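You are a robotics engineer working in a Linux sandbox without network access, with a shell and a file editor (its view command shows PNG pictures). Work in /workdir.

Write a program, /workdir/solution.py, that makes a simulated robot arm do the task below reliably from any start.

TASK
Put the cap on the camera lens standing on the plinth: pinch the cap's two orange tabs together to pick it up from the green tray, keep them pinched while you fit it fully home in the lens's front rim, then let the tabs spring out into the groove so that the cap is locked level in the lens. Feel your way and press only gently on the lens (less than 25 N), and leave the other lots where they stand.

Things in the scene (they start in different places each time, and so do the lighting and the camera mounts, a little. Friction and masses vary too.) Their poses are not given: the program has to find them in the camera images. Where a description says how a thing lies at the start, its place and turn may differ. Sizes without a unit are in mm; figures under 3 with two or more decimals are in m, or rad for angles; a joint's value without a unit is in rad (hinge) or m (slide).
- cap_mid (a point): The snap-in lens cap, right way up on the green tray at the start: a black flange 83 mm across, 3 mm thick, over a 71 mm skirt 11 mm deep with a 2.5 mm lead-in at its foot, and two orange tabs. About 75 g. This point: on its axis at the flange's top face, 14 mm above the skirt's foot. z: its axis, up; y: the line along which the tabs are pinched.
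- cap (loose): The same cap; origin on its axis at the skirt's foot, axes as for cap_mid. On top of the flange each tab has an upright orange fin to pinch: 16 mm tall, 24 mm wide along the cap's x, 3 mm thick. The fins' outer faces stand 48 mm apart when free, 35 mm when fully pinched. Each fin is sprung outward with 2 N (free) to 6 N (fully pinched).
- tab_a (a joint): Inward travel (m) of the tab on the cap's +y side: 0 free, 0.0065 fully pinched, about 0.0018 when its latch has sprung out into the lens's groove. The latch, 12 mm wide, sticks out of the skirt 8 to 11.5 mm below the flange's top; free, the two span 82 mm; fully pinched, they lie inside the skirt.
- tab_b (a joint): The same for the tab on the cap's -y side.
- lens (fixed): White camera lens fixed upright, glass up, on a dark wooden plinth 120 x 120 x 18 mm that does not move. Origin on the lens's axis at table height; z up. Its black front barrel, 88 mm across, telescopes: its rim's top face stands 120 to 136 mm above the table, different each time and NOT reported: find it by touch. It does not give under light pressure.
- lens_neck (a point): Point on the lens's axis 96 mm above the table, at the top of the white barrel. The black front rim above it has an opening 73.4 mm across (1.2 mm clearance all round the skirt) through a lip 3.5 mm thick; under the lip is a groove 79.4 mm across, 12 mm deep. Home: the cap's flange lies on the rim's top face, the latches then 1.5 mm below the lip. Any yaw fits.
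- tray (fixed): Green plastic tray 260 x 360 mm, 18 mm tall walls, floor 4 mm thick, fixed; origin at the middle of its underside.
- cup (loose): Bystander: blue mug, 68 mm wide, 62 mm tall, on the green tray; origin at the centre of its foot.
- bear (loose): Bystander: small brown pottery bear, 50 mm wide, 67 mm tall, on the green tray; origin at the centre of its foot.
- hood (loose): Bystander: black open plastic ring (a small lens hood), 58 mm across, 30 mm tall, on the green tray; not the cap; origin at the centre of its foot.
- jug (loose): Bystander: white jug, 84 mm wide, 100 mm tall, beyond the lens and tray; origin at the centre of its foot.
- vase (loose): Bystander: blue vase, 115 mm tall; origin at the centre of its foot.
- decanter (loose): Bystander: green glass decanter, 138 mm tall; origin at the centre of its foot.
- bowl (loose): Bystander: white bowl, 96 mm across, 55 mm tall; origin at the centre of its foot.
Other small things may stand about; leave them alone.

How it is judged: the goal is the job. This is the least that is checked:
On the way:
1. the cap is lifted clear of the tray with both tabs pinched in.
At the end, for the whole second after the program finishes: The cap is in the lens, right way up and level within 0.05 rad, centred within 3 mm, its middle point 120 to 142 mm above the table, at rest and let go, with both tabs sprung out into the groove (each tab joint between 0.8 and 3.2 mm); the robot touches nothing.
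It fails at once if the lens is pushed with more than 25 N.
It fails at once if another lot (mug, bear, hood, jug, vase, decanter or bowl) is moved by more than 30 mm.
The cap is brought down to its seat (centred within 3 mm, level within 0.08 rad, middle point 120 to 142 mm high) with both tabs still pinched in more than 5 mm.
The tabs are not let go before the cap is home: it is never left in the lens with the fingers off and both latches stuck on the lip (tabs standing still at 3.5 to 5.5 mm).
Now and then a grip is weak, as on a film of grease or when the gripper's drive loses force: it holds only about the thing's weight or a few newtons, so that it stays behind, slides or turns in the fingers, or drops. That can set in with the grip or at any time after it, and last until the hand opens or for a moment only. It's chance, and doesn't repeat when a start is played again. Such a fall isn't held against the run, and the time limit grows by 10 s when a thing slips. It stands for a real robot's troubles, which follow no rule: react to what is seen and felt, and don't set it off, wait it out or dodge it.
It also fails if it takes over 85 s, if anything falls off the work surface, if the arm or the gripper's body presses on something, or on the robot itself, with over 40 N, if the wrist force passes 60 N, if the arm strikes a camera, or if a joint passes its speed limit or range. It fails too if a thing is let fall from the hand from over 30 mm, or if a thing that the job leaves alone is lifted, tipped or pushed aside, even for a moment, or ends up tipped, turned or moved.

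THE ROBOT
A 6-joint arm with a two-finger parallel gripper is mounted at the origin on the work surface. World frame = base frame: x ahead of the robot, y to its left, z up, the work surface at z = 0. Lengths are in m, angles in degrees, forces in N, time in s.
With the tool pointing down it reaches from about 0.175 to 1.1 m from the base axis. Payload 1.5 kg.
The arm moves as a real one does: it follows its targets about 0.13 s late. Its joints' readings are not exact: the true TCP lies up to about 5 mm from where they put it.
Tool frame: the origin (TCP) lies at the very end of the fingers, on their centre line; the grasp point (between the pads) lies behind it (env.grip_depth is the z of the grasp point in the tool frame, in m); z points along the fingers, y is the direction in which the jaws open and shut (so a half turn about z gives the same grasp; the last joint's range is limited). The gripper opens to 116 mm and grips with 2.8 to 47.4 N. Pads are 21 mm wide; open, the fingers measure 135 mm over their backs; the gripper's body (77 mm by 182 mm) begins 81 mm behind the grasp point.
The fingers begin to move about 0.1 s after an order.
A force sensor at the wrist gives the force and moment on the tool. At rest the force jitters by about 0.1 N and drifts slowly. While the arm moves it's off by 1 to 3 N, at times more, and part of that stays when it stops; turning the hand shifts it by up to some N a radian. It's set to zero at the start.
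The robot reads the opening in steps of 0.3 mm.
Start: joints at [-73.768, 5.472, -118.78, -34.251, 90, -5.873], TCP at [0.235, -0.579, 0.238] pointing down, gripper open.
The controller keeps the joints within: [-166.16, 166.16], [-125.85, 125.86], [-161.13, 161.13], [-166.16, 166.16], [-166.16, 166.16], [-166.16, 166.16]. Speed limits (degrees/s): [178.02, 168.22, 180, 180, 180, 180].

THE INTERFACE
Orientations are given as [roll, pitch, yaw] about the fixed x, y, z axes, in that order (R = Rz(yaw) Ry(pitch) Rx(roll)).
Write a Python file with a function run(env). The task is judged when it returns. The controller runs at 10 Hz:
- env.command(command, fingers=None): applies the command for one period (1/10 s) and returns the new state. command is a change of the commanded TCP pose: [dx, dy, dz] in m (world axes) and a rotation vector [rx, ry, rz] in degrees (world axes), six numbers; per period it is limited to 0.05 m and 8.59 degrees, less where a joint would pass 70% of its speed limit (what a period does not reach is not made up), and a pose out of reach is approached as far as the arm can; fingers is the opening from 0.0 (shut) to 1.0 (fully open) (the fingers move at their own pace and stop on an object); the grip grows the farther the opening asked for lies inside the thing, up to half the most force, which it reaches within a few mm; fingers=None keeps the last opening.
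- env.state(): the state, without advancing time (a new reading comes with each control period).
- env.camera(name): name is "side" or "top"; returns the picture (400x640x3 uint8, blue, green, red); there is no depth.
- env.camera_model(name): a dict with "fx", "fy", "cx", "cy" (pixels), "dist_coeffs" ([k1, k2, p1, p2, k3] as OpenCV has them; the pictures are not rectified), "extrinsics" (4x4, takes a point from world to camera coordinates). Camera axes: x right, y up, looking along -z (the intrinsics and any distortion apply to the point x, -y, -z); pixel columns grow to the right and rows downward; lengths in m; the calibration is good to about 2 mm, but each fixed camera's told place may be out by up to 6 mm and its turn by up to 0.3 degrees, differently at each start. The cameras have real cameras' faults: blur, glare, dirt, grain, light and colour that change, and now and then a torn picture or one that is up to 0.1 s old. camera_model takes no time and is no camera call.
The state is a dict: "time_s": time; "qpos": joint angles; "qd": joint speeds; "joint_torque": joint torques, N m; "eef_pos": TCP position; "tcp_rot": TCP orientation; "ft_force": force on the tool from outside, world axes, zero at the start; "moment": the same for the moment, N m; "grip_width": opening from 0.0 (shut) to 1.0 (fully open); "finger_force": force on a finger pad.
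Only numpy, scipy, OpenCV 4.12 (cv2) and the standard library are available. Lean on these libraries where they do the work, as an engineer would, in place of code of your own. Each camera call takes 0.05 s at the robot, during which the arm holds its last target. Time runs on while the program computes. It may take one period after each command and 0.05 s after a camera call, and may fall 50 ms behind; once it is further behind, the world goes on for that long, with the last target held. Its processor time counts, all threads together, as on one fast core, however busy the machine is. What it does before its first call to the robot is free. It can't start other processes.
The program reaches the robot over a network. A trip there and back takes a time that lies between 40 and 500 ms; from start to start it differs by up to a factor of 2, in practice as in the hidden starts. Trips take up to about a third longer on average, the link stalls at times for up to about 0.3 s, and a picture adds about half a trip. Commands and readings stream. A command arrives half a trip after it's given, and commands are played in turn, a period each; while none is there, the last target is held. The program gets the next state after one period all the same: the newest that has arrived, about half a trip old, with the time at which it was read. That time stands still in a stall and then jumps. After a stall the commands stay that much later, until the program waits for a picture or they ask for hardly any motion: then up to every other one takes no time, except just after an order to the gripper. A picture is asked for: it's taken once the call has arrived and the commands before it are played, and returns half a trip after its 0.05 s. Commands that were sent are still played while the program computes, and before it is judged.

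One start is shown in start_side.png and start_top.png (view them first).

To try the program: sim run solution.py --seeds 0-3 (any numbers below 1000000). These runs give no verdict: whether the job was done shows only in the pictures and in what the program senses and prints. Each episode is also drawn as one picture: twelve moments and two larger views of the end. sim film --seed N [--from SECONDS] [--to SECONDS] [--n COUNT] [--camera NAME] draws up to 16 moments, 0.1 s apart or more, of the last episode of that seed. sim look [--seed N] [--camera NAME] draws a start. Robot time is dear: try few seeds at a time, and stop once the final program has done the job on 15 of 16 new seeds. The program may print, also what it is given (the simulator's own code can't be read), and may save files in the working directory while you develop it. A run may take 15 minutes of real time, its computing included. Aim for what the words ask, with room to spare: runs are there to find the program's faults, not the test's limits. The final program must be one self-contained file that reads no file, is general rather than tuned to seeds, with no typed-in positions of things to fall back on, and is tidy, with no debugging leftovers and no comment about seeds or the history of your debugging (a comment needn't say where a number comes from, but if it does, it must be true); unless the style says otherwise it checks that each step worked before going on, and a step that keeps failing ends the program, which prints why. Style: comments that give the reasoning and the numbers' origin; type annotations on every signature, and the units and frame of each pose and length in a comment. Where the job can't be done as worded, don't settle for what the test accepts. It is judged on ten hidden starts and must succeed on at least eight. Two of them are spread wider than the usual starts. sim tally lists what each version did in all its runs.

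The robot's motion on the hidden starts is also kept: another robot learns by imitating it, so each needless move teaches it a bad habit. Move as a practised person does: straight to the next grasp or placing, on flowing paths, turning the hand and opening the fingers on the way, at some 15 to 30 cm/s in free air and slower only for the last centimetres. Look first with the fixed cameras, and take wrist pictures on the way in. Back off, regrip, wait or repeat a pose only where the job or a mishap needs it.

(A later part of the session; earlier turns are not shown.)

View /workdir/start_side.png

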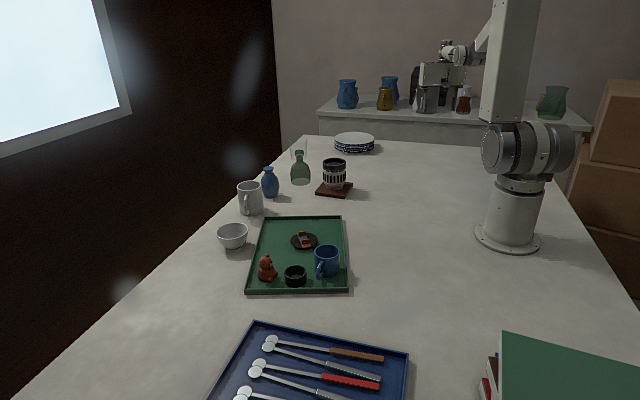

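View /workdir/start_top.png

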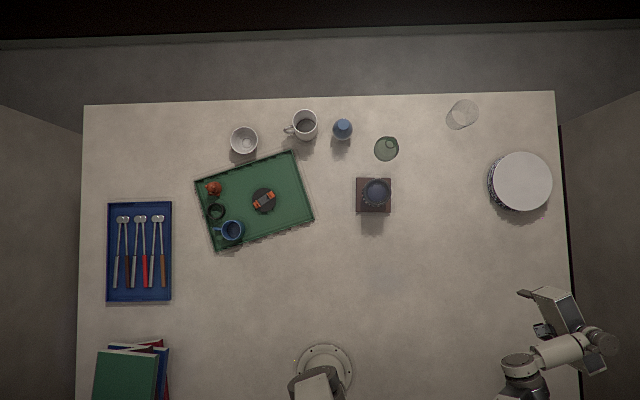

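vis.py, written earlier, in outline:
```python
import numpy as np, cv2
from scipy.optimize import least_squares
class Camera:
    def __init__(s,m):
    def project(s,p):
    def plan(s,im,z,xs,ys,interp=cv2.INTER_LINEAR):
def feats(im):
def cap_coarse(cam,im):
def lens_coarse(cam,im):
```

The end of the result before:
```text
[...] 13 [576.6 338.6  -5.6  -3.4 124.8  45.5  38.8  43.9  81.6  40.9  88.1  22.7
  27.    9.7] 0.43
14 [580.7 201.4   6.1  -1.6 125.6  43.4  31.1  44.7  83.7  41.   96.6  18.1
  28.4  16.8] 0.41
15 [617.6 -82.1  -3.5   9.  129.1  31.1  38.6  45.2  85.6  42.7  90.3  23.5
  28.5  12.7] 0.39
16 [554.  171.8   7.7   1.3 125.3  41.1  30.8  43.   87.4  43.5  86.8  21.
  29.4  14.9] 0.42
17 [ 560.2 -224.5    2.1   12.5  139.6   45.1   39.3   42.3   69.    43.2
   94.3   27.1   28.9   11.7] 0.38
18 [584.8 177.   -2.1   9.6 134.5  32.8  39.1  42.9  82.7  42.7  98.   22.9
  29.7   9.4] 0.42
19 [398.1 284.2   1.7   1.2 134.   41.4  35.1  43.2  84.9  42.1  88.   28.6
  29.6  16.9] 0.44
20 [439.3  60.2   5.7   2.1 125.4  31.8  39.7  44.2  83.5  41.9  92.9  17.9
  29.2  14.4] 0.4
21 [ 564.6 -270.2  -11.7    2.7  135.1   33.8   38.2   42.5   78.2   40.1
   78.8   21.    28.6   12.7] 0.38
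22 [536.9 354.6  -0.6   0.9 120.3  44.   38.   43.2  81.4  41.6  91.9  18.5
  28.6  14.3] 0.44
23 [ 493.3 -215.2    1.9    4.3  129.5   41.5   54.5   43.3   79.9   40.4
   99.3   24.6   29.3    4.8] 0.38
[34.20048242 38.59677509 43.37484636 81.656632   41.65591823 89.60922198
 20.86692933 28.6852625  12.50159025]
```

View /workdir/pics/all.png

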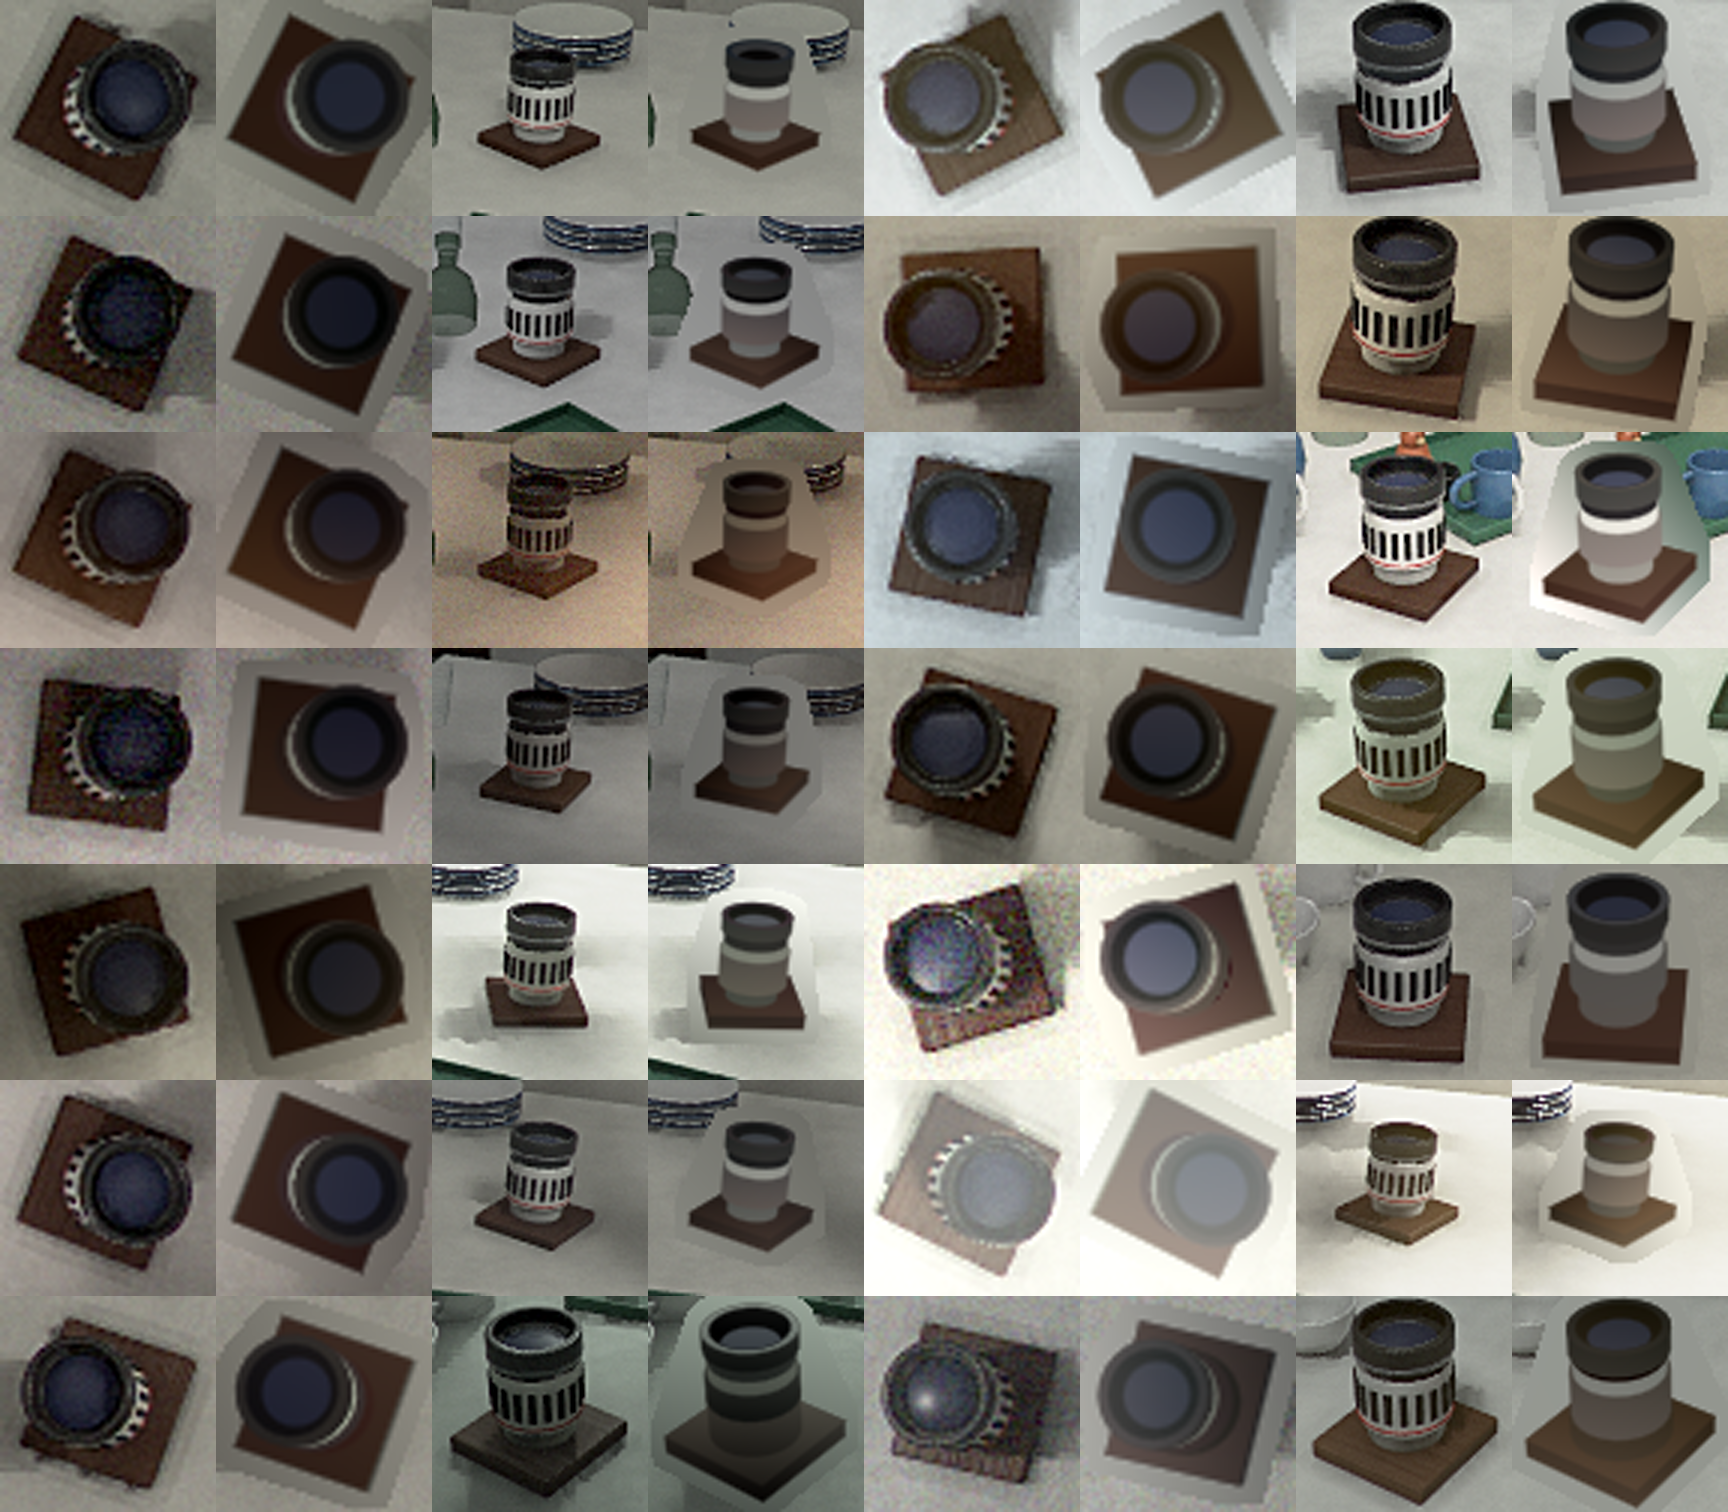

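```bash
cd /workdir; cat > capfit.py <<'E'
def cap_parts(t=0.):
    f=.024-t
    return [cyl(.0415,.011,.014),box(-.0115,.0115,-f,f,.014,.0145),box(-.012,.012,f,f+.016,.014,.016),box(-.012,.012,-f-.016,-f,.014,.016),box(-.012,.012,f-.003,f,.014,.030),box(-.012,.012,-f,.003-f,.014,.030)]
def look(T,S,ti,si):
    l=lens_coarse(T,ti); c=cap_coarse(T,ti)
    p=np.array([l[1],l[2],l[1],l[2],l[3],.128])
    for k in range(2):
        A=Patch(T,ti,place(lens_parts(p[5]),p[0],p[1],0,p[4]),4);B=Patch(S,si,place(lens_parts(p[5]),p[2],p[3],0,p[4]),4)
        def f(p):
            L=lens_parts(p[5]); return np.concatenate([A.res(place(L,p[0],p[1],0,p[4]),True),B.res(place(L,p[2],p[3],0,p[4]),True)])
        p=solve([A,B],f,p,np.array([1e-3]*4+[.02]+[1e-3]),5)
    q=np.array(c[1:4]); C=cap_parts(); A=Patch(T,ti,place(C,q[0],q[1],.004,q[2]),4)
    q=solve([A],lambda q:A.res(place(C,q[0],q[1],.004,q[2])),q,np.array([1e-3,1e-3,.03]))
    return p,q
E
sed -i 's/^GL=.*/GL=np.array([34,38.5,43.5,82,41.5,90,20,29,12])*1e-3/' fit.py
(sed '/^if __name__/,$d' vis.py; sed '/^if __name__/,$d;/^from vis/d' fit.py; cat capfit.py) > lib.py
cat lib.py > exp1.py; cat >> exp1.py <<'E'
from scipy.spatial.transform import Rotation as Rot
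class Arm:
    def __init__(s,env):
        s.env=env; s.s=env.state(); s.p=s.s['eef_pos'].copy(); s.R=Rot.from_euler('xyz',s.s['tcp_rot'],degrees=True); s.yaw=s.s['tcp_rot'][2]; s.log=[]; s.tag=''
    def step(s,p=None,yaw=None,f=None):
        p=s.p if p is None else np.array(p); s.yaw=s.yaw if yaw is None else yaw
        R=Rot.from_euler('xyz',[180,0,s.yaw],degrees=True)
        s.s=s.env.command(np.r_[p-s.p,(R*s.R.inv()).as_rotvec(degrees=True)],f); s.p=p.copy(); s.R=R
        s.log.append((s.tag,p.copy(),s.s))
    def move(s,p,yaw=None,v=.25,f=None):
        p0=s.p.copy(); y0=s.yaw; yaw=y0 if yaw is None else yaw; n=int(max(3,np.linalg.norm(p-p0)/v*15,abs(yaw-y0)/4))
        for i in range(1,n+1):
            u=i/n; u=u*u*(3-2*u); s.step(p0+(p-p0)*u,y0+(yaw-y0)*u,f)
    def wait(s,n,f=None):
        for i in range(n): s.step(f=f)
def run(env):
    T=Camera(env.camera_model('top'));S=Camera(env.camera_model('side'))
    ti=env.camera('top'); si=env.camera('side'); p,q=look(T,S,ti,si); print(p,q)
    a=Arm(env); az=np.degrees(np.arctan2(q[1],q[0])); yaw=(np.degrees(q[2])-az+90)%180-90+az
    ims={}
    a.tag='go'; a.move(np.array([q[0],q[1],.2]),yaw,f=.62); a.move(np.array([q[0],q[1],.029])); a.tag='settle'; a.wait(6)
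    f0=a.s['ft_force'].copy(); a.tag='touch'
    while a.s['ft_force'][2]-f0[2]<2 and a.p[2]>.01: a.step(a.p-[0,0,.0004])
    a.tag='hold'; a.wait(6); ims['touch']=env.camera('side')
    a.tag='up'
    while a.s['ft_force'][2]-f0[2]>.7: a.step(a.p+[0,0,.0002])
    a.tag='close'; a.wait(14,f=.2); z=a.p[2]
    a.tag='lift'; a.move(np.array([q[0],q[1],.18])); ims['lift']=env.camera('side');ims['liftt']=env.camera('top')
    a.tag='carry'; a.move(np.array([p[0],p[1],.18])); a.move(np.array([p[0],p[1],p[5]+z-.004+.006]))
    a.tag='settle'; a.wait(6);ims['hover']=env.camera('side');ims['hovert']=env.camera('top')
    c=a.p.copy()
    for d in ([.012,0,0],[0,.012,0],[-.012,0,0],[0,0,0]):
        a.tag='shift'; a.move(c+d); a.wait(5); f0=a.s['ft_force'].copy(); a.tag='touch'
        while a.s['ft_force'][2]-f0[2]<2.5 and a.p[2]>c[2]-.03: a.step(a.p-[0,0,.0004])
        a.tag='hold'; a.wait(6); ims[str(d)]=env.camera('side'); a.tag='up'; a.move(c+d)
    pickle.dump((a.log,ims,p,q),open('data/exp.pkl','wb'))
E
sim run exp1.py --seeds 1
cat > showlog.py <<'E'
import pickle,sys,numpy as np
np.set_printoptions(suppress=True,linewidth=200)
log=pickle.load(open(sys.argv[1],'rb'))[0]
t0,t1=map(float,sys.argv[2:4]); k=int(sys.argv[4]) if len(sys.argv)>4 else 1
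F=lambda v,f:' '.join(f%x for x in v)
for tag,p,s in log[::k]:
    if t0<=s['time_s']<=t1: print('%5.2f %-7s'%(s['time_s'],tag[:7]),F(p*1e3,'%6.1f'),'|',F((s['eef_pos']-p)*1e3,'%5.1f'),'|',F(s['ft_force'],'%5.1f'),'|',F(s['moment']*1e3,'%5.0f'),'| %.1f %.1f'%(s['grip_width']*116,s['finger_force']))
E
python3 showlog.py data/exp.pkl 0 27
```

```text
seed 1: ran (31.61 s, 0.25 s of it while the program computed)
  peaks (forces smoothed over 0.04 s; joint_speed as a share of its limit): {'wrist_N': 9.72, 'joint_speed': 0.25}
  printed:
    [0.52000303 0.28057785 0.52385032 0.27579161 0.46766262 0.13078032] [ 0.50563935 -0.30909804  1.39684536]
seed 1 drawn, picture: /workdir/pics/film_27_1.png
1 run
 0.76 go       236.5 -577.1  237.5 |  -1.5  -1.5   0.2 |  -0.3   0.1  -0.0 |     2     4     4 | 116.1 0.0
 0.87 go       240.8 -572.9  236.9 |  -5.8  -5.8   0.8 |   0.1  -0.0   0.1 |     6    -2    -3 | 116.1 0.0
 0.96 go       247.6 -566.1  235.9 | -12.6 -12.6   1.8 |  -0.3   0.1  -0.1 |    -2    20     2 | 111.4 0.0
 1.07 go       256.7 -557.0  234.7 | -19.0 -20.6   3.6 |  -0.7  -0.4  -0.2 |   -27    34    -3 | 98.6 0.0
 1.17 go       267.8 -545.9  233.1 | -23.7 -27.3   6.1 |  -0.9  -0.6  -0.2 |   -32    14     6 | 85.7 0.0
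 1.27 go       280.7 -533.2  231.3 | -28.1 -30.7   6.1 |  -0.2   0.0   0.4 |   -12    21    -3 | 74.5 0.0
 1.37 go       295.0 -518.9  229.3 | -32.1 -34.4   6.5 |   0.0   0.0   0.6 |   -10    14    -3 | 72.3 0.0
 1.47 go       310.5 -503.5  227.2 | -35.5 -38.0   7.1 |   0.1   0.4  -0.5 |    -7    14     5 | 72.0 0.0
 1.56 go       326.9 -487.1  224.9 | -39.5 -42.1   7.7 |  -0.7  -0.2   0.2 |   -10    19    -3 | 72.0 0.0
 1.67 go       344.0 -470.1  222.5 | -40.4 -43.0   7.9 |  -1.1   0.5  -0.0 |    -8     8     2 | 72.0 0.0
 1.77 go       361.5 -452.6  220.1 | -41.8 -44.5   8.1 |  -0.8   0.2   0.2 |    -3    17    -4 | 72.0 0.0
 1.87 go       379.2 -435.1  217.6 | -42.6 -45.3   8.2 |  -0.6   0.2   1.8 |    -3     2     4 | 72.0 0.0
 1.97 go       396.7 -417.6  215.2 | -42.7 -45.5   8.3 |  -0.4   0.7   0.3 |     6     0    -8 | 72.0 0.0
 2.06 go       413.8 -400.6  212.8 | -43.7 -46.4   8.4 |  -1.0  -0.0   0.0 |    -1    -2    -2 | 72.0 0.0
 2.17 go       430.2 -384.2  210.5 | -41.0 -43.8   8.3 |   0.3   0.4  -0.7 |     5     0    -2 | 72.0 0.0
 2.26 go       445.7 -368.8  208.3 | -40.5 -43.4   9.5 |   0.5   0.5  -0.0 |    10    -3    -1 | 72.0 0.0
 2.36 go       460.0 -354.6  206.4 | -37.7 -41.1  11.3 |  -0.3  -0.1   0.7 |     2     2    -6 | 72.0 0.0
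 2.47 go       472.8 -341.8  204.6 | -33.4 -36.3  10.9 |  -0.2  -0.5   0.1 |    11    -5    -6 | 72.0 0.0
 2.56 go       483.9 -330.7  203.0 | -31.7 -32.7   9.2 |  -0.2   0.6  -0.6 |    13    -1   -12 | 72.0 0.0
 2.67 go       493.0 -321.7  201.8 | -27.6 -25.5   6.1 |  -0.2   0.1   0.8 |    12     5    -6 | 72.0 0.0
 2.77 go       499.9 -314.9  200.8 | -23.8 -19.2   3.6 |  -0.8   0.1   0.2 |    27     4    -7 | 72.0 0.0
 2.87 go       504.1 -310.6  200.2 | -18.1 -13.5   2.8 |  -0.3   0.6  -0.1 |    12   -11   -11 | 72.0 0.0
 2.97 go       505.6 -309.1  200.0 | -11.5  -7.2   2.2 |  -0.7   0.1   0.1 |    19    -7    -1 | 72.0 0.0
 3.07 go       505.6 -309.1  195.2 |  -5.6  -2.2   6.3 |  -0.7  -0.0   0.0 |    24    -3   -17 | 72.0 0.0
 3.17 go       505.6 -309.1  182.2 |  -1.9  -0.2  18.9 |  -0.5  -0.0   0.2 |    11    -2    -1 | 72.0 0.0
 3.27 go       505.6 -309.1  163.1 |   0.1  -0.6  36.1 |  -0.6   0.2   0.2 |    12    26    -9 | 72.0 0.0
 3.37 go       505.6 -309.1  139.8 |   3.3  -3.1  53.9 |  -0.7  -0.3   0.9 |    -7     3    -3 | 72.0 0.0
 3.47 go       505.6 -309.1  114.5 |   4.8  -4.3  65.4 |  -0.3  -0.1   1.0 |    -3     5    -9 | 72.0 0.0
 3.57 go       505.6 -309.1   89.2 |   4.6  -4.1  69.5 |  -1.1  -0.3  -0.6 |     3    14    -7 | 72.0 0.0
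 3.67 go       505.6 -309.1   65.9 |   4.2  -3.8  67.9 |  -0.9   0.1  -0.4 |     7    23    -4 | 72.0 0.0
 3.77 go       505.6 -309.1   46.8 |   4.0  -3.6  61.2 |  -0.3   0.2  -0.3 |    12    10    -8 | 72.0 0.0
 3.87 go       505.6 -309.1   33.8 |   3.7  -3.4  49.1 |  -0.8   0.0  -0.8 |    14    16    -6 | 72.0 0.0
 3.97 go       505.6 -309.1   29.0 |   3.3  -3.1  31.8 |  -0.7   0.1  -1.6 |    -3    12   -10 | 72.0 0.0
 4.06 settle   505.6 -309.1   29.0 |   2.9  -2.8  15.8 |   0.0   0.2  -0.4 |     3     5    -1 | 72.0 0.0
 4.16 settle   505.6 -309.1   29.0 |   2.2  -2.3   4.9 |  -0.3  -0.2  -0.3 |     5     5   -10 | 72.0 0.0
 4.27 settle   505.6 -309.1   29.0 |   1.3  -1.6   1.4 |  -0.5  -0.2  -0.2 |     3     8    -5 | 72.0 0.0
 4.37 settle   505.6 -309.1   29.0 |   1.0  -1.4   1.3 |  -0.5  -0.2   0.3 |    -2    18   -14 | 72.0 0.0
 4.46 settle   505.6 -309.1   29.0 |   0.7  -1.1   1.0 |  -0.6  -0.3   0.3 |     2    19    -3 | 72.0 0.0
 4.57 settle   505.6 -309.1   29.0 |   0.3  -0.9   0.8 |  -0.4  -0.0  -0.0 |    -1     6    -5 | 72.0 0.0
 4.67 touch    505.6 -309.1   28.6 |   0.1  -0.8   1.1 |  -0.5  -0.3   0.1 |     7     1    -9 | 72.0 0.0
 4.77 touch    505.6 -309.1   28.2 |   0.0  -0.7   1.5 |  -0.4   0.2  -0.1 |     3    11    -8 | 72.0 0.0
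 4.86 touch    505.6 -309.1   27.8 |  -0.0  -0.7   1.8 |  -0.4  -0.1   0.1 |    -2    15    -5 | 72.0 0.0
 4.97 touch    505.6 -309.1   27.4 |   0.3  -0.9   2.5 |  -0.6  -0.4  -0.1 |    -7     2   -17 | 72.0 0.0
 5.06 touch    505.6 -309.1   27.0 |   0.4  -1.0   3.0 |  -0.4  -0.1   0.3 |     2     7    -9 | 72.0 0.0
 5.17 touch    505.6 -309.1   26.6 |   0.6  -1.1   3.5 |  -0.5  -0.2   0.1 |    -8     4    -6 | 72.0 0.0
 5.27 touch    505.6 -309.1   26.2 |   0.6  -0.6   3.0 |  -0.5   0.2  -0.0 |     8     9   -15 | 72.0 0.0
 5.37 touch    505.6 -309.1   25.8 |   0.4  -0.3   2.3 |  -0.4  -0.1   0.3 |     7    14   -15 | 72.0 0.0
 5.47 touch    505.6 -309.1   25.4 |   0.3  -0.2   2.0 |  -0.6  -0.1   0.2 |     3     2    -0 | 72.0 0.0
 5.57 touch    505.6 -309.1   25.0 |   0.2  -0.2   1.8 |  -0.2   0.1   0.4 |    11     4   -11 | 72.0 0.0
 5.66 touch    505.6 -309.1   24.6 |   0.2  -0.2   1.8 |  -0.7  -0.1   0.3 |     6     8     4 | 72.0 0.0
 5.77 touch    505.6 -309.1   24.2 |   0.1  -0.1   1.7 |  -0.8  -0.1   0.1 |    -3    16   -16 | 72.0 0.0
 5.86 touch    505.6 -309.1   23.8 |   0.1  -0.1   1.7 |  -0.4  -0.3  -0.0 |    -2    -3    -4 | 72.0 0.0
 5.97 touch    505.6 -309.1   23.4 |   0.1  -0.1   1.7 |  -0.9   0.0   0.2 |     2    11    -7 | 72.0 0.0
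 6.07 touch    505.6 -309.1   23.0 |   0.1  -0.1   1.7 |  -0.5  -0.1   0.1 |     4    14   -11 | 72.0 0.0
 6.17 touch    505.6 -309.1   22.6 |   0.0  -0.1   1.6 |  -0.6  -0.4   0.1 |    -7    20    -7 | 72.0 0.0
 6.27 touch    505.6 -309.1   22.2 |   0.0  -0.0   1.6 |  -0.7  -0.0   0.1 |    -3     8   -11 | 72.0 0.0
 6.36 touch    505.6 -309.1   21.8 |  -0.0  -0.0   1.6 |  -0.5   0.0   0.0 |    -4    12    -1 | 72.0 0.0
 6.47 touch    505.6 -309.1   21.4 |  -0.0   0.0   1.6 |  -0.5   0.0  -0.0 |     1    -1   -12 | 72.0 0.0
 6.57 touch    505.6 -309.1   21.0 |  -0.1   0.0   1.6 |  -0.4   0.1   0.1 |     3     5    -7 | 72.0 0.0
 6.66 touch    505.6 -309.1   20.6 |  -0.1   0.0   1.6 |  -0.6  -0.1   0.1 |     4     9    -4 | 72.0 0.0
 6.77 touch    505.6 -309.1   20.2 |  -0.1   0.1   1.5 |  -0.4  -0.2   0.3 |     4     8    -3 | 72.0 0.0
 6.86 touch    505.6 -309.1   19.8 |  -0.2   0.1   1.5 |  -0.3   0.3   0.1 |     3     9    -9 | 72.0 0.0
 6.97 touch    505.6 -309.1   19.4 |  -0.1   0.0   1.6 |  -0.9   0.3   2.7 |    79    29     2 | 72.0 1.1
 7.07 hold     505.6 -309.1   19.4 |   0.2  -0.1   1.5 |  -1.0   0.9   4.6 |   162   -12    18 | 72.0 2.3
 7.16 hold     505.6 -309.1   19.4 |   0.3  -0.2   1.4 |  -1.3   1.4   6.7 |   249   -56    37 | 72.0 3.4
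 7.27 hold     505.6 -309.1   19.4 |   0.5  -0.3   1.4 |  -1.4   1.7   8.1 |   349   -59    48 | 72.0 3.9
 7.37 hold     505.6 -309.1   19.4 |   0.5  -0.4   1.4 |  -1.7   0.9   7.5 |   160   -34    13 | 72.0 3.6
 7.46 hold     505.6 -309.1   19.4 |   0.5  -0.4   1.4 |  -1.5   0.7   7.6 |   152   -28    17 | 72.0 3.6
 7.57 hold     505.6 -309.1   19.4 |   0.5  -0.4   1.4 |  -1.8   0.9   7.4 |   151   -27     6 | 72.0 3.6
 7.92 up       505.6 -309.1   19.6 |   0.5  -0.4   1.2 |  -1.7   0.8   7.4 |   156   -19     7 | 72.0 3.6
 8.03 up       505.6 -309.1   19.8 |   0.5  -0.3   1.0 |  -1.8   1.0   7.3 |   162   -26    10 | 72.0 3.6
 8.12 up       505.6 -309.1   20.0 |   0.5  -0.3   0.8 |  -1.3   0.8   7.4 |   156   -37    19 | 72.0 3.6
 8.22 up       505.6 -309.1   20.2 |   0.5  -0.3   0.6 |  -1.6   1.0   7.3 |   155   -27    15 | 72.0 3.6
 8.32 up       505.6 -309.1   20.4 |   0.5  -0.4   0.4 |  -1.5   1.0   7.5 |   152   -23    15 | 72.0 3.6
 8.43 up       505.6 -309.1   20.6 |   0.5  -0.4   0.2 |  -1.7   0.6   7.4 |   151   -22    13 | 72.0 3.6
 8.53 up       505.6 -309.1   20.8 |   0.5  -0.3  -0.0 |  -1.6   0.9   7.3 |   157   -29    21 | 72.0 3.6
 8.62 up       505.6 -309.1   21.0 |   0.5  -0.4  -0.2 |  -1.3   0.5   7.5 |   157   -33    12 | 72.0 3.6
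 8.72 up       505.6 -309.1   21.2 |   0.5  -0.4  -0.4 |  -1.7   0.9   7.3 |   148   -23    10 | 72.0 3.6
 8.82 up       505.6 -309.1   21.4 |   0.5  -0.4  -0.6 |  -1.7   0.8   7.5 |   151   -30    13 | 72.0 3.6
 8.93 up       505.6 -309.1   21.6 |   0.5  -0.4  -0.8 |  -1.8   0.8   7.4 |   155   -31    17 | 72.0 3.6
 9.02 up       505.6 -309.1   21.8 |   0.5  -0.4  -1.0 |  -1.5   0.9   7.4 |   163   -29    12 | 72.0 3.6
 9.12 up       505.6 -309.1   22.0 |   0.5  -0.4  -1.2 |  -1.8   1.1   7.4 |   150   -32    14 | 72.0 3.6
 9.22 up       505.6 -309.1   22.2 |   0.5  -0.4  -1.4 |  -1.5   0.9   7.5 |   151   -22    21 | 72.0 3.6
 9.32 up       505.6 -309.1   22.4 |   0.5  -0.3  -1.6 |  -1.7   0.9   7.5 |   156   -22    15 | 72.0 3.6
 9.43 up       505.6 -309.1   22.6 |   0.5  -0.3  -1.8 |  -1.7   1.0   7.4 |   156   -27    15 | 72.0 3.6
 9.53 up       505.6 -309.1   22.8 |   0.5  -0.3  -2.0 |  -1.7   0.7   7.4 |   151   -41    13 | 72.0 3.6
 9.62 up       505.6 -309.1   23.0 |   0.5  -0.4  -2.2 |  -1.5   0.8   7.6 |   162   -29    10 | 72.0 3.6
 9.72 up       505.6 -309.1   23.2 |   0.5  -0.4  -2.4 |  -1.4   0.8   7.4 |   146   -26     6 | 72.0 3.6
 9.82 up       505.6 -309.1   23.4 |   0.4  -0.4  -2.5 |  -0.8  -1.3   3.9 |  -248  -106   -44 | 72.0 1.9
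 9.93 up       505.6 -309.1   23.6 |  -0.1   0.1  -2.5 |  -0.3  -0.3   1.1 |   -44  -115   -13 | 72.0 0.5
10.03 up       505.6 -309.1   23.8 |  -0.4   0.3  -2.0 |  -0.5  -0.2  -0.1 |    -1    11    -8 | 72.0 0.0
10.12 close    505.6 -309.1   23.8 |  -0.1   0.1  -0.8 |  -0.4  -0.1   0.4 |    -7    12     1 | 72.0 0.0
10.22 close    505.6 -309.1   23.8 |   0.0  -0.0   0.1 |  -0.3  -0.2  -0.0 |     7     9    -5 | 72.0 0.0
10.32 close    505.6 -309.1   23.8 |   0.1  -0.1   0.5 |  -0.4  -0.2   0.1 |     3     7    -3 | 67.6 0.0
10.43 close    505.6 -309.1   23.8 |   0.1  -0.1   0.6 |  -0.2   0.0   0.0 |     1   -15    -2 | 55.7 0.1
10.52 close    505.6 -309.1   23.8 |   0.1  -0.1   0.7 |  -0.4  -0.2   0.6 |    17    38    -8 | 43.8 3.4
10.62 close    505.6 -309.1   23.8 |   0.2  -0.2   0.9 |   0.5  -0.5   3.8 |   -80  -124    -1 | 33.8 23.6
10.72 close    505.6 -309.1   23.8 |   0.2  -0.2   0.9 |  -0.3  -0.3   0.8 |     0    44     4 | 33.8 23.6
10.82 close    505.6 -309.1   23.8 |   0.2  -0.2   0.9 |  -0.3  -0.3   1.1 |   -31     4     2 | 33.8 23.6
10.93 close    505.6 -309.1   23.8 |   0.2  -0.2   0.9 |   0.3  -0.5   2.3 |   -64   -36    -0 | 33.8 23.6
11.03 close    505.6 -309.1   23.8 |   0.2  -0.2   0.9 |   0.5  -0.3   2.3 |   -62   -52    11 | 33.8 23.6
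11.12 close    505.6 -309.1   23.8 |   0.2  -0.2   0.9 |   0.3  -0.5   2.3 |   -64   -49     9 | 33.8 23.6
11.22 close    505.6 -309.1   23.8 |   0.2  -0.2   0.9 |   0.4  -0.3   2.6 |   -59   -57     5 | 33.8 23.6
11.32 close    505.6 -309.1   23.8 |   0.2  -0.2   0.9 |   0.4  -0.5   2.5 |   -74   -39    11 | 33.8 23.6
11.43 close    505.6 -309.1   23.8 |   0.2  -0.2   0.9 |   0.5  -0.3   2.2 |   -64   -49    -5 | 33.8 23.6
11.53 lift     505.6 -309.1   29.2 |   0.2  -0.2  -4.5 |   0.2  -0.3   2.2 |   -66   -45    14 | 33.8 23.6
11.62 lift     505.6 -309.1   43.5 |   0.2  -0.2 -18.8 |   0.2  -0.6   2.3 |   -87   -85     4 | 33.8 23.6
11.72 lift     505.6 -309.1   64.3 |  -0.7   0.5 -38.5 |  -0.4  -0.6  -1.6 |    11     7   -17 | 33.8 23.6
11.82 lift     505.6 -309.1   88.9 |  -0.7   0.5 -53.8 |  -0.2   0.1  -1.7 |     6    -3   -11 | 33.8 23.6
11.92 lift     505.6 -309.1  114.9 |  -0.5   0.4 -64.1 |  -0.5   0.2  -1.0 |    10   -10    -2 | 33.8 23.6
12.03 lift     505.6 -309.1  139.5 |  -1.4   1.1 -65.3 |   0.3  -0.4  -1.2 |    16     8   -20 | 33.8 23.6
12.12 lift     505.6 -309.1  160.3 |  -2.1   1.6 -61.3 |   0.1   0.0  -1.6 |    16     6    -7 | 33.8 23.6
12.22 lift     505.6 -309.1  174.6 |  -1.6   1.2 -49.8 |  -0.7   0.4   0.4 |    10     4   -11 | 33.8 23.6
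12.32 lift     505.6 -309.1  180.0 |  -1.1   0.8 -31.5 |   0.2  -0.5  -0.7 |    15    -1    -3 | 33.8 23.6
12.92 carry    505.7 -307.7  180.0 |  -0.5  -1.4   0.9 |  -0.6  -0.0  -0.5 |    14     9    -9 | 33.8 23.6
13.01 carry    505.8 -303.5  180.0 |  -0.2  -6.1   1.5 |  -0.6  -0.5  -0.6 |    -6     0     3 | 33.8 23.6
13.11 carry    505.9 -296.8  180.0 |  -0.3 -12.9   1.5 |  -0.5  -0.0  -0.6 |     1     8    -7 | 33.8 23.6
13.21 carry    506.2 -287.8  180.0 |  -0.4 -21.8   1.5 |  -0.7  -0.5  -0.3 |   -24    24    -4 | 33.8 23.6
13.31 carry    506.4 -276.4  180.0 |   0.6 -29.6   2.0 |   0.1  -0.5  -0.7 |   -51    -2    -5 | 33.8 23.6
13.41 carry    506.8 -263.1  180.0 |   0.3 -33.7   1.6 |  -0.5  -0.9  -1.1 |   -20     6   -10 | 33.8 23.6
13.52 carry    507.1 -247.8  180.0 |  -0.9 -35.4   0.6 |  -0.5  -0.4  -0.9 |     9     3    -3 | 33.8 23.6
13.62 carry    507.5 -230.8  180.0 |  -1.5 -38.6   0.2 |  -0.8  -0.6  -1.2 |     6    20   -12 | 33.8 23.6
13.71 carry    508.0 -212.2  180.0 |  -1.1 -43.9   0.6 |  -0.7  -0.5  -1.1 |    -9     7    -2 | 33.8 23.6
13.81 carry    508.5 -192.2  180.0 |  -1.0 -47.7   0.8 |  -0.0  -1.0  -1.1 |    -7     0    -8 | 33.8 23.6
13.92 carry    509.0 -171.0  180.0 |  -1.0 -49.6   0.8 |  -0.6  -0.4  -0.4 |     1    -3    -7 | 33.8 23.6
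14.02 carry    509.5 -148.7  180.0 |  -1.1 -52.5   0.8 |  -0.3  -1.0  -1.3 |    -3     7    -7 | 33.8 23.6
14.12 carry    510.1 -125.5  180.0 |  -1.2 -55.1   0.8 |  -0.1  -0.5  -1.0 |    -3    -7    -7 | 33.8 23.6
14.22 carry    510.7 -101.5  180.0 |  -1.3 -57.3   0.8 |  -0.7  -0.9  -0.4 |     4    11    -9 | 33.8 23.6
14.31 carry    511.3  -77.0  180.0 |  -1.4 -61.0   0.8 |  -0.3  -0.5  -0.6 |     3     3    -4 | 33.8 23.6
14.41 carry    511.9  -52.1  180.0 |  -1.4 -62.5   0.9 |  -0.5   0.2  -0.6 |     2    10     3 | 33.8 23.6
14.51 carry    512.5  -26.9  180.0 |  -1.4 -63.5   1.0 |  -0.6   0.4  -1.5 |    14     6    -8 | 33.8 23.6
14.62 carry    513.1   -1.6  180.0 |  -1.4 -62.1   1.0 |  -0.5   0.2  -0.8 |     8    10    -0 | 33.8 23.6
14.72 carry    513.7   23.6  180.0 |  -1.4 -62.2   1.1 |  -0.8  -0.4  -0.6 |    11    17   -10 | 33.8 23.6
14.82 carry    514.3   48.5  180.0 |  -1.4 -62.0   1.1 |  -0.5  -0.6  -1.0 |    12     7    -2 | 33.8 23.6
14.92 carry    514.9   73.0  180.0 |  -1.9 -61.2   1.1 |  -0.2  -0.1  -0.8 |    17    -0    -3 | 33.8 23.6
15.01 carry    515.5   97.0  180.0 |  -3.6 -62.1   1.1 |  -0.4  -1.0   0.0 |    17    -2    -9 | 33.8 23.6
15.12 carry    516.1  120.2  180.0 |  -6.3 -58.6  -0.2 |  -1.2  -0.1  -1.2 |    15    35    -4 | 33.8 23.6
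15.21 carry    516.6  142.5  180.0 |  -6.9 -58.9  -0.6 |  -1.0  -0.8  -1.5 |    17     2    -8 | 33.8 23.6
15.32 carry    517.2  163.7  180.0 |  -6.6 -54.9  -0.4 |  -0.3   0.4  -1.6 |    18     3    -3 | 33.8 23.6
15.41 carry    517.6  183.7  180.0 |  -6.5 -54.2  -0.3 |   0.1  -0.4  -0.3 |    24    -9    -8 | 33.8 23.6
15.52 carry    518.1  202.2  180.0 |  -6.4 -49.3  -0.2 |  -0.5   0.5  -0.5 |    28    11    -2 | 33.8 23.6
15.61 carry    518.5  219.3  180.0 |  -6.3 -47.7  -0.1 |  -0.6  -0.0  -1.2 |    49     9     1 | 33.8 23.6
15.71 carry    518.9  234.5  180.0 |  -6.1 -44.7   0.0 |  -1.0  -0.2  -1.3 |    20     6    -6 | 33.8 23.6
15.82 carry    519.2  247.9  180.0 |  -5.8 -39.2   0.2 |  -0.7  -0.2  -1.6 |    25    20    -5 | 33.8 23.6
15.92 carry    519.5  259.2  180.0 |  -4.3 -34.0   0.8 |  -0.1   0.0  -0.9 |    22    12   -15 | 33.8 23.6
16.02 carry    519.7  268.3  180.0 |  -1.8 -28.2   1.5 |  -0.3  -0.1  -0.7 |    29    10    -6 | 33.8 23.6
16.12 carry    519.9  275.0  180.0 |  -0.8 -22.4   1.3 |  -0.7  -0.4  -1.3 |    32    -1    -6 | 33.8 23.6
16.22 carry    520.0  279.2  180.0 |  -0.4 -16.3   0.9 |  -0.8  -0.3  -1.0 |    36    11    -5 | 33.8 23.6
16.32 carry    520.0  280.6  180.0 |  -0.2  -9.8   0.8 |  -0.1   0.4  -0.6 |    41     7    -3 | 33.8 23.6
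16.42 carry    520.0  280.6  173.9 |   0.0  -4.3   6.8 |  -0.4   0.1  -0.9 |    36     7     3 | 33.8 23.6
16.52 carry    520.0  280.6  162.7 |   0.2  -1.4  18.1 |  -0.7  -0.1  -0.5 |    33    -3    -5 | 33.8 23.6
16.62 carry    520.0  280.6  156.6 |  -0.3  -0.9  21.3 |  -0.7  -0.1  -0.7 |     1    60    -9 | 33.8 23.6
16.72 settle   520.0  280.6  156.6 |   3.3   0.6  16.5 |  -0.1   0.3   0.0 |    22   -41    -9 | 33.8 23.6
16.82 settle   520.0  280.6  156.6 |   3.3   0.6   7.3 |  -0.4   0.3  -1.2 |    19   -18    -3 | 33.8 23.6
16.92 settle   520.0  280.6  156.6 |   0.7  -0.4   0.6 |  -0.3  -0.3  -1.2 |    15    28   -10 | 33.8 23.6
17.02 settle   520.0  280.6  156.6 |   0.3  -0.6  -0.1 |  -0.4  -0.1  -0.8 |    17     5    -3 | 33.8 23.6
17.11 settle   520.0  280.6  156.6 |   0.5  -0.5   0.1 |  -0.5  -0.2  -0.5 |    17    15    -2 | 33.8 23.6
17.21 settle   520.0  280.6  156.6 |   0.5  -0.5   0.1 |  -0.6   0.1  -0.6 |    24     7    -2 | 33.8 23.6
17.80 shift    523.1  280.6  156.6 |  -3.2  -0.8  -0.1 |  -0.6  -0.0  -0.7 |     7    12    -6 | 33.8 23.6
17.89 shift    528.9  280.6  156.6 |  -9.0  -0.5   0.3 |  -0.5   0.0  -0.3 |    10    13     0 | 33.8 23.6
17.99 shift    532.0  280.6  156.6 | -12.2  -0.5   0.3 |  -0.4  -0.0  -0.9 |     4     9   -14 | 33.8 23.6
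18.10 shift    532.0  280.6  156.6 | -10.3   0.3   0.5 |  -0.4  -0.3  -0.8 |    -3    45     4 | 33.8 23.6
18.20 shift    532.0  280.6  156.6 |  -4.8   2.0   1.4 |   0.0   0.0  -0.5 |    26   -16    -6 | 33.8 23.6
18.30 shift    532.0  280.6  156.6 |  -0.9   2.0   1.9 |  -0.1   0.1  -0.8 |    14   -23    -2 | 33.8 23.6
18.39 shift    532.0  280.6  156.6 |  -0.1   1.2   1.6 |  -0.3  -0.2  -1.1 |     9    24    -7 | 33.8 23.6
18.49 shift    532.0  280.6  156.6 |  -0.2   0.4   1.1 |  -0.8  -0.0  -0.7 |     9    13   -13 | 33.8 23.6
18.60 touch    532.0  280.6  156.2 |  -0.2  -0.2   1.3 |  -0.7  -0.0  -0.8 |     4     3    -7 | 33.8 23.6
18.70 touch    532.0  280.6  155.8 |  -0.2  -0.4   1.5 |  -0.3   0.0  -0.7 |    20     5    -9 | 33.8 23.6
18.80 touch    532.0  280.6  155.4 |  -0.2  -0.6   1.5 |  -0.4  -0.2  -0.9 |    13     2   -14 | 33.8 23.6
18.90 touch    532.0  280.6  155.0 |  -0.3  -0.6   1.4 |  -0.3  -0.3  -0.5 |    11    -0    -9 | 33.8 23.6
19.00 touch    532.0  280.6  154.6 |  -0.4  -0.7   1.3 |  -0.4  -0.2  -0.8 |    13    -2   -11 | 33.8 23.6
19.10 touch    532.0  280.6  154.2 |  -0.5  -0.7   1.3 |  -0.4   0.0  -0.8 |    11     5    -7 | 33.8 23.6
19.20 touch    532.0  280.6  153.8 |  -0.6  -0.8   1.2 |  -0.5  -0.2  -0.6 |    14     1   -12 | 33.8 23.6
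19.30 touch    532.0  280.6  153.4 |  -0.7  -0.8   1.2 |  -0.5  -0.2  -0.2 |    13    -3    -8 | 33.8 23.6
19.40 touch    532.0  280.6  153.0 |  -0.1  -0.6   1.6 |  -0.1  -0.3  -0.7 |    13     3    -8 | 33.8 23.6
19.50 touch    532.0  280.6  152.6 |   0.2  -0.4   1.9 |  -0.8  -0.2   0.5 |   -16    45   -13 | 33.8 23.6
19.60 touch    532.0  280.6  152.2 |   0.6  -0.3   2.3 |  -1.0  -0.4   1.5 |   -30    80    -9 | 33.8 23.6
19.69 touch    532.0  280.6  151.8 |   0.9  -0.2   2.6 |  -1.5  -0.6   2.9 |   -70   134   -21 | 33.8 23.7
19.80 hold     532.0  280.6  151.8 |   1.2  -0.1   2.5 |  -1.7  -0.7   4.7 |  -109   216   -29 | 33.8 23.7
19.90 hold     532.0  280.6  151.8 |   1.4   0.0   2.4 |  -3.0  -0.6   6.8 |  -176   416   -34 | 33.8 23.7
20.00 hold     532.0  280.6  151.8 |   1.6   0.1   2.4 |  -2.7  -0.6   7.0 |  -226   373   -41 | 33.8 23.7
20.09 hold     532.0  280.6  151.8 |   1.6   0.1   2.4 |  -2.2  -0.8   6.8 |  -218   317   -41 | 33.8 23.7
20.20 hold     532.0  280.6  151.8 |   1.6   0.1   2.4 |  -2.5  -0.8   7.2 |  -220   315   -41 | 33.8 23.7
20.30 hold     532.0  280.6  151.8 |   1.6   0.1   2.4 |  -2.6  -0.8   6.7 |  -214   312   -43 | 33.8 23.7
20.65 up       532.0  280.6  153.0 |   1.6   0.1   1.2 |  -2.5  -0.8   6.8 |  -217   309   -40 | 33.8 23.7
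20.75 up       532.0  280.6  155.3 |   1.6   0.1  -1.1 |  -2.4  -1.0   6.8 |  -221   324   -40 | 33.8 23.7
20.84 up       532.0  280.6  156.6 |   1.6   0.1  -2.4 |  -2.5  -0.9   7.0 |  -215   312   -32 | 33.8 23.7
20.95 shift    528.9  283.7  156.6 |   4.7  -3.0  -2.4 |  -2.5  -1.1   6.9 |  -225   314   -50 | 33.8 23.7
21.05 shift    523.1  289.5  156.6 |  10.4  -8.9  -2.2 |   0.5  -0.5   3.5 |   -99  -316    -6 | 33.8 23.7
21.15 shift    520.0  292.6  156.6 |  12.4 -12.2  -1.9 |  -0.2  -0.7  -1.6 |   -33    -4   -14 | 33.8 23.6
21.25 shift    520.0  292.6  156.6 |  10.4  -8.4   0.7 |  -0.3  -0.6  -1.3 |     0    -5    -6 | 33.8 23.6
21.35 shift    520.0  292.6  156.6 |   6.7  -2.9   2.9 |  -0.8   0.2  -0.6 |    46    12   -10 | 33.8 23.6
21.44 shift    520.0  292.6  156.6 |   3.2  -0.7   2.5 |  -0.6  -0.1  -0.6 |    37    19    -5 | 33.8 23.6
21.55 shift    520.0  292.6  156.6 |   1.2  -0.4   1.4 |  -0.4   0.2  -0.6 |    11    20     2 | 33.8 23.6
21.64 shift    520.0  292.6  156.6 |   0.8  -0.5   1.1 |  -0.1   0.0  -0.5 |     8    12     1 | 33.8 23.6
21.75 touch    520.0  292.6  156.2 |   0.7  -0.5   1.4 |  -0.2  -0.1  -0.6 |    18    15    -6 | 33.8 23.6
21.85 touch    520.0  292.6  155.8 |   0.5  -0.5   1.6 |  -0.2  -0.1  -0.6 |     9     6    -1 | 33.8 23.6
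21.95 touch    520.0  292.6  155.4 |   0.3  -0.5   1.9 |  -0.2  -0.1  -0.8 |    23    12    -7 | 33.8 23.6
22.05 touch    520.0  292.6  155.0 |   0.1  -0.5   2.1 |  -0.2  -0.4  -0.8 |    10     9     5 | 33.8 23.6
22.15 touch    520.0  292.6  154.6 |  -0.1  -0.6   2.3 |  -0.4  -0.1  -0.6 |    24     5    -7 | 33.8 23.6
22.25 touch    520.0  292.6  154.2 |  -0.3  -0.6   2.6 |  -0.2  -0.0  -0.7 |    11    11    -7 | 33.8 23.6
22.35 touch    520.0  292.6  153.8 |  -0.4  -0.7   2.9 |  -0.2  -0.3  -0.4 |    14     9    -9 | 33.8 23.6
22.45 touch    520.0  292.6  153.4 |  -0.4  -0.7   3.2 |  -0.3  -0.3  -1.0 |    12     4    -0 | 33.8 23.6
22.55 touch    520.0  292.6  153.0 |   0.1  -0.5   3.6 |  -0.4  -0.2  -0.5 |    17     5    -9 | 33.8 23.6
22.64 touch    520.0  292.6  152.6 |   0.1  -0.5   2.9 |  -0.6  -0.3  -0.4 |    17     4    -8 | 33.8 23.6
22.75 touch    520.0  292.6  152.2 |   0.3  -0.4   2.5 |  -1.3  -0.7   4.1 |   -78   373     4 | 33.8 23.6
22.85 hold     520.0  292.6  152.2 |   0.7  -0.2   2.4 |  -2.0  -1.0   7.4 |  -138   619     5 | 33.8 23.6
22.94 hold     520.0  292.6  152.2 |   0.9  -0.1   2.4 |  -2.5  -0.6   9.0 |  -147   742     6 | 33.8 23.7
23.04 hold     520.0  292.6  152.2 |   1.1  -0.0   2.4 |  -2.9  -0.8   9.5 |  -157   776    -4 | 33.8 23.7
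23.15 hold     520.0  292.6  152.2 |   1.1  -0.0   2.4 |  -3.2  -0.9   9.8 |  -157   799     2 | 33.8 23.7
23.24 hold     520.0  292.6  152.2 |   1.1  -0.0   2.4 |  -2.9  -1.0   9.7 |  -161   791     0 | 33.8 23.7
23.35 hold     520.0  292.6  152.2 |   1.1  -0.0   2.4 |  -2.9  -0.9   9.7 |  -160   788     0 | 33.8 23.7
23.70 up       520.0  292.6  153.3 |   1.1  -0.0   1.2 |  -2.9  -0.7   9.5 |  -157   784    -5 | 33.8 23.7
23.79 up       520.0  292.6  155.4 |   1.1  -0.0  -0.9 |  -2.9  -0.8   9.7 |  -149   793     3 | 33.8 23.7
23.90 up       520.0  292.6  156.6 |   1.1  -0.0  -2.0 |  -2.8  -1.0   9.7 |  -163   787    -8 | 33.8 23.7
24.00 shift    516.9  289.5  156.6 |   4.2   3.1  -2.0 |  -2.9  -0.6   9.8 |  -156   791    -5 | 33.8 23.7
24.10 shift    511.1  283.7  156.6 |   9.9   8.8  -1.9 |  -1.5  -0.0   6.5 |    57   397    11 | 33.8 23.7
24.19 shift    508.0  280.6  156.6 |  11.5  11.3  -1.7 |   0.2  -0.0   0.2 |    47   -47    -1 | 33.8 23.6
24.30 shift    508.0  280.6  156.6 |   5.1   8.2  -1.6 |   0.1  -0.2  -0.5 |    42    19     6 | 33.8 23.6
24.40 shift    508.0  280.6  156.6 |  -0.4   3.7  -1.1 |  -0.6  -0.4  -1.1 |    -7    52     5 | 33.8 23.6
24.50 shift    508.0  280.6  156.6 |  -1.5   1.1  -0.0 |  -0.2  -0.1  -0.9 |    -2    40   -15 | 33.8 23.6
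24.60 shift    508.0  280.6  156.6 |  -1.0   0.3   0.3 |  -0.4  -0.1  -0.8 |    13    -1    -5 | 33.8 23.6
24.70 shift    508.0  280.6  156.6 |  -0.7  -0.2   0.3 |  -0.4   0.2  -0.7 |    18     9    -9 | 33.8 23.6
24.80 touch    508.0  280.6  156.2 |  -0.7  -0.6   0.6 |  -0.4   0.1  -1.0 |     4    13    -4 | 33.8 23.6
24.90 touch    508.0  280.6  155.8 |  -0.8  -0.7   0.9 |  -0.4   0.1  -1.0 |    15    -0    -2 | 33.8 23.6
25.00 touch    508.0  280.6  155.4 |  -0.7  -0.8   1.3 |  -0.3  -0.2  -0.7 |    16     7    -5 | 33.8 23.6
25.10 touch    508.0  280.6  155.0 |  -0.7  -0.8   1.7 |  -0.4  -0.1  -0.8 |    19     3   -10 | 33.8 23.6
25.20 touch    508.0  280.6  154.6 |  -0.7  -0.8   2.1 |  -0.3  -0.1  -0.8 |    10    13    -6 | 33.8 23.6
25.30 touch    508.0  280.6  154.2 |  -0.7  -0.8   2.5 |  -0.3  -0.0  -0.7 |    16    -1    -3 | 33.8 23.6
25.39 touch    508.0  280.6  153.8 |  -0.7  -0.8   2.8 |  -0.6   0.0  -0.4 |    12   -10     0 | 33.8 23.6
25.50 touch    508.0  280.6  153.4 |  -0.3  -0.7   2.6 |  -0.4  -0.2  -0.9 |    27    -9    -3 | 33.8 23.6
25.60 touch    508.0  280.6  153.0 |  -0.1  -0.6   2.2 |  -0.4   0.0  -0.6 |     7     1    -6 | 33.8 23.6
25.69 touch    508.0  280.6  152.6 |   0.1  -0.5   2.1 |  -0.7  -0.2   1.4 |   -33   169     1 | 33.8 23.6
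25.79 touch    508.0  280.6  152.2 |   0.5  -0.3   2.4 |  -1.4  -0.5   3.9 |   -47   370    -7 | 33.8 23.6
25.90 hold     508.0  280.6  152.2 |   0.9  -0.1   2.4 |  -1.8  -0.4   6.9 |   -72   516   -12 | 33.8 23.6
26.00 hold     508.0  280.6  152.2 |   1.2  -0.0   2.4 |  -2.0  -0.6   8.6 |   -94   561    -9 | 33.8 23.6
26.10 hold     508.0  280.6  152.2 |   1.3   0.0   2.4 |  -2.0  -0.8   8.8 |  -103   588   -16 | 33.8 23.6
26.20 hold     508.0  280.6  152.2 |   1.3   0.0   2.4 |  -2.0  -0.6   8.8 |   -93   580   -18 | 33.8 23.6
26.30 hold     508.0  280.6  152.2 |   1.3   0.0   2.4 |  -2.0  -0.7   8.8 |   -97   571   -21 | 33.8 23.6
26.40 hold     508.0  280.6  152.2 |   1.3   0.0   2.4 |  -1.7  -0.6   8.8 |   -97   581   -15 | 33.8 23.6
26.74 up       508.0  280.6  153.3 |   1.3   0.0   1.2 |  -1.8  -0.9   8.6 |   -93   572   -26 | 33.8 23.6
26.84 up       508.0  280.6  155.4 |   1.3   0.0  -0.9 |  -2.0  -0.7   8.7 |  -101   573   -16 | 33.8 23.6
26.93 up       508.0  280.6  156.6 |   1.3   0.0  -2.0 |  -1.9  -0.8   8.8 |  -104   580   -19 | 33.8 23.6
```

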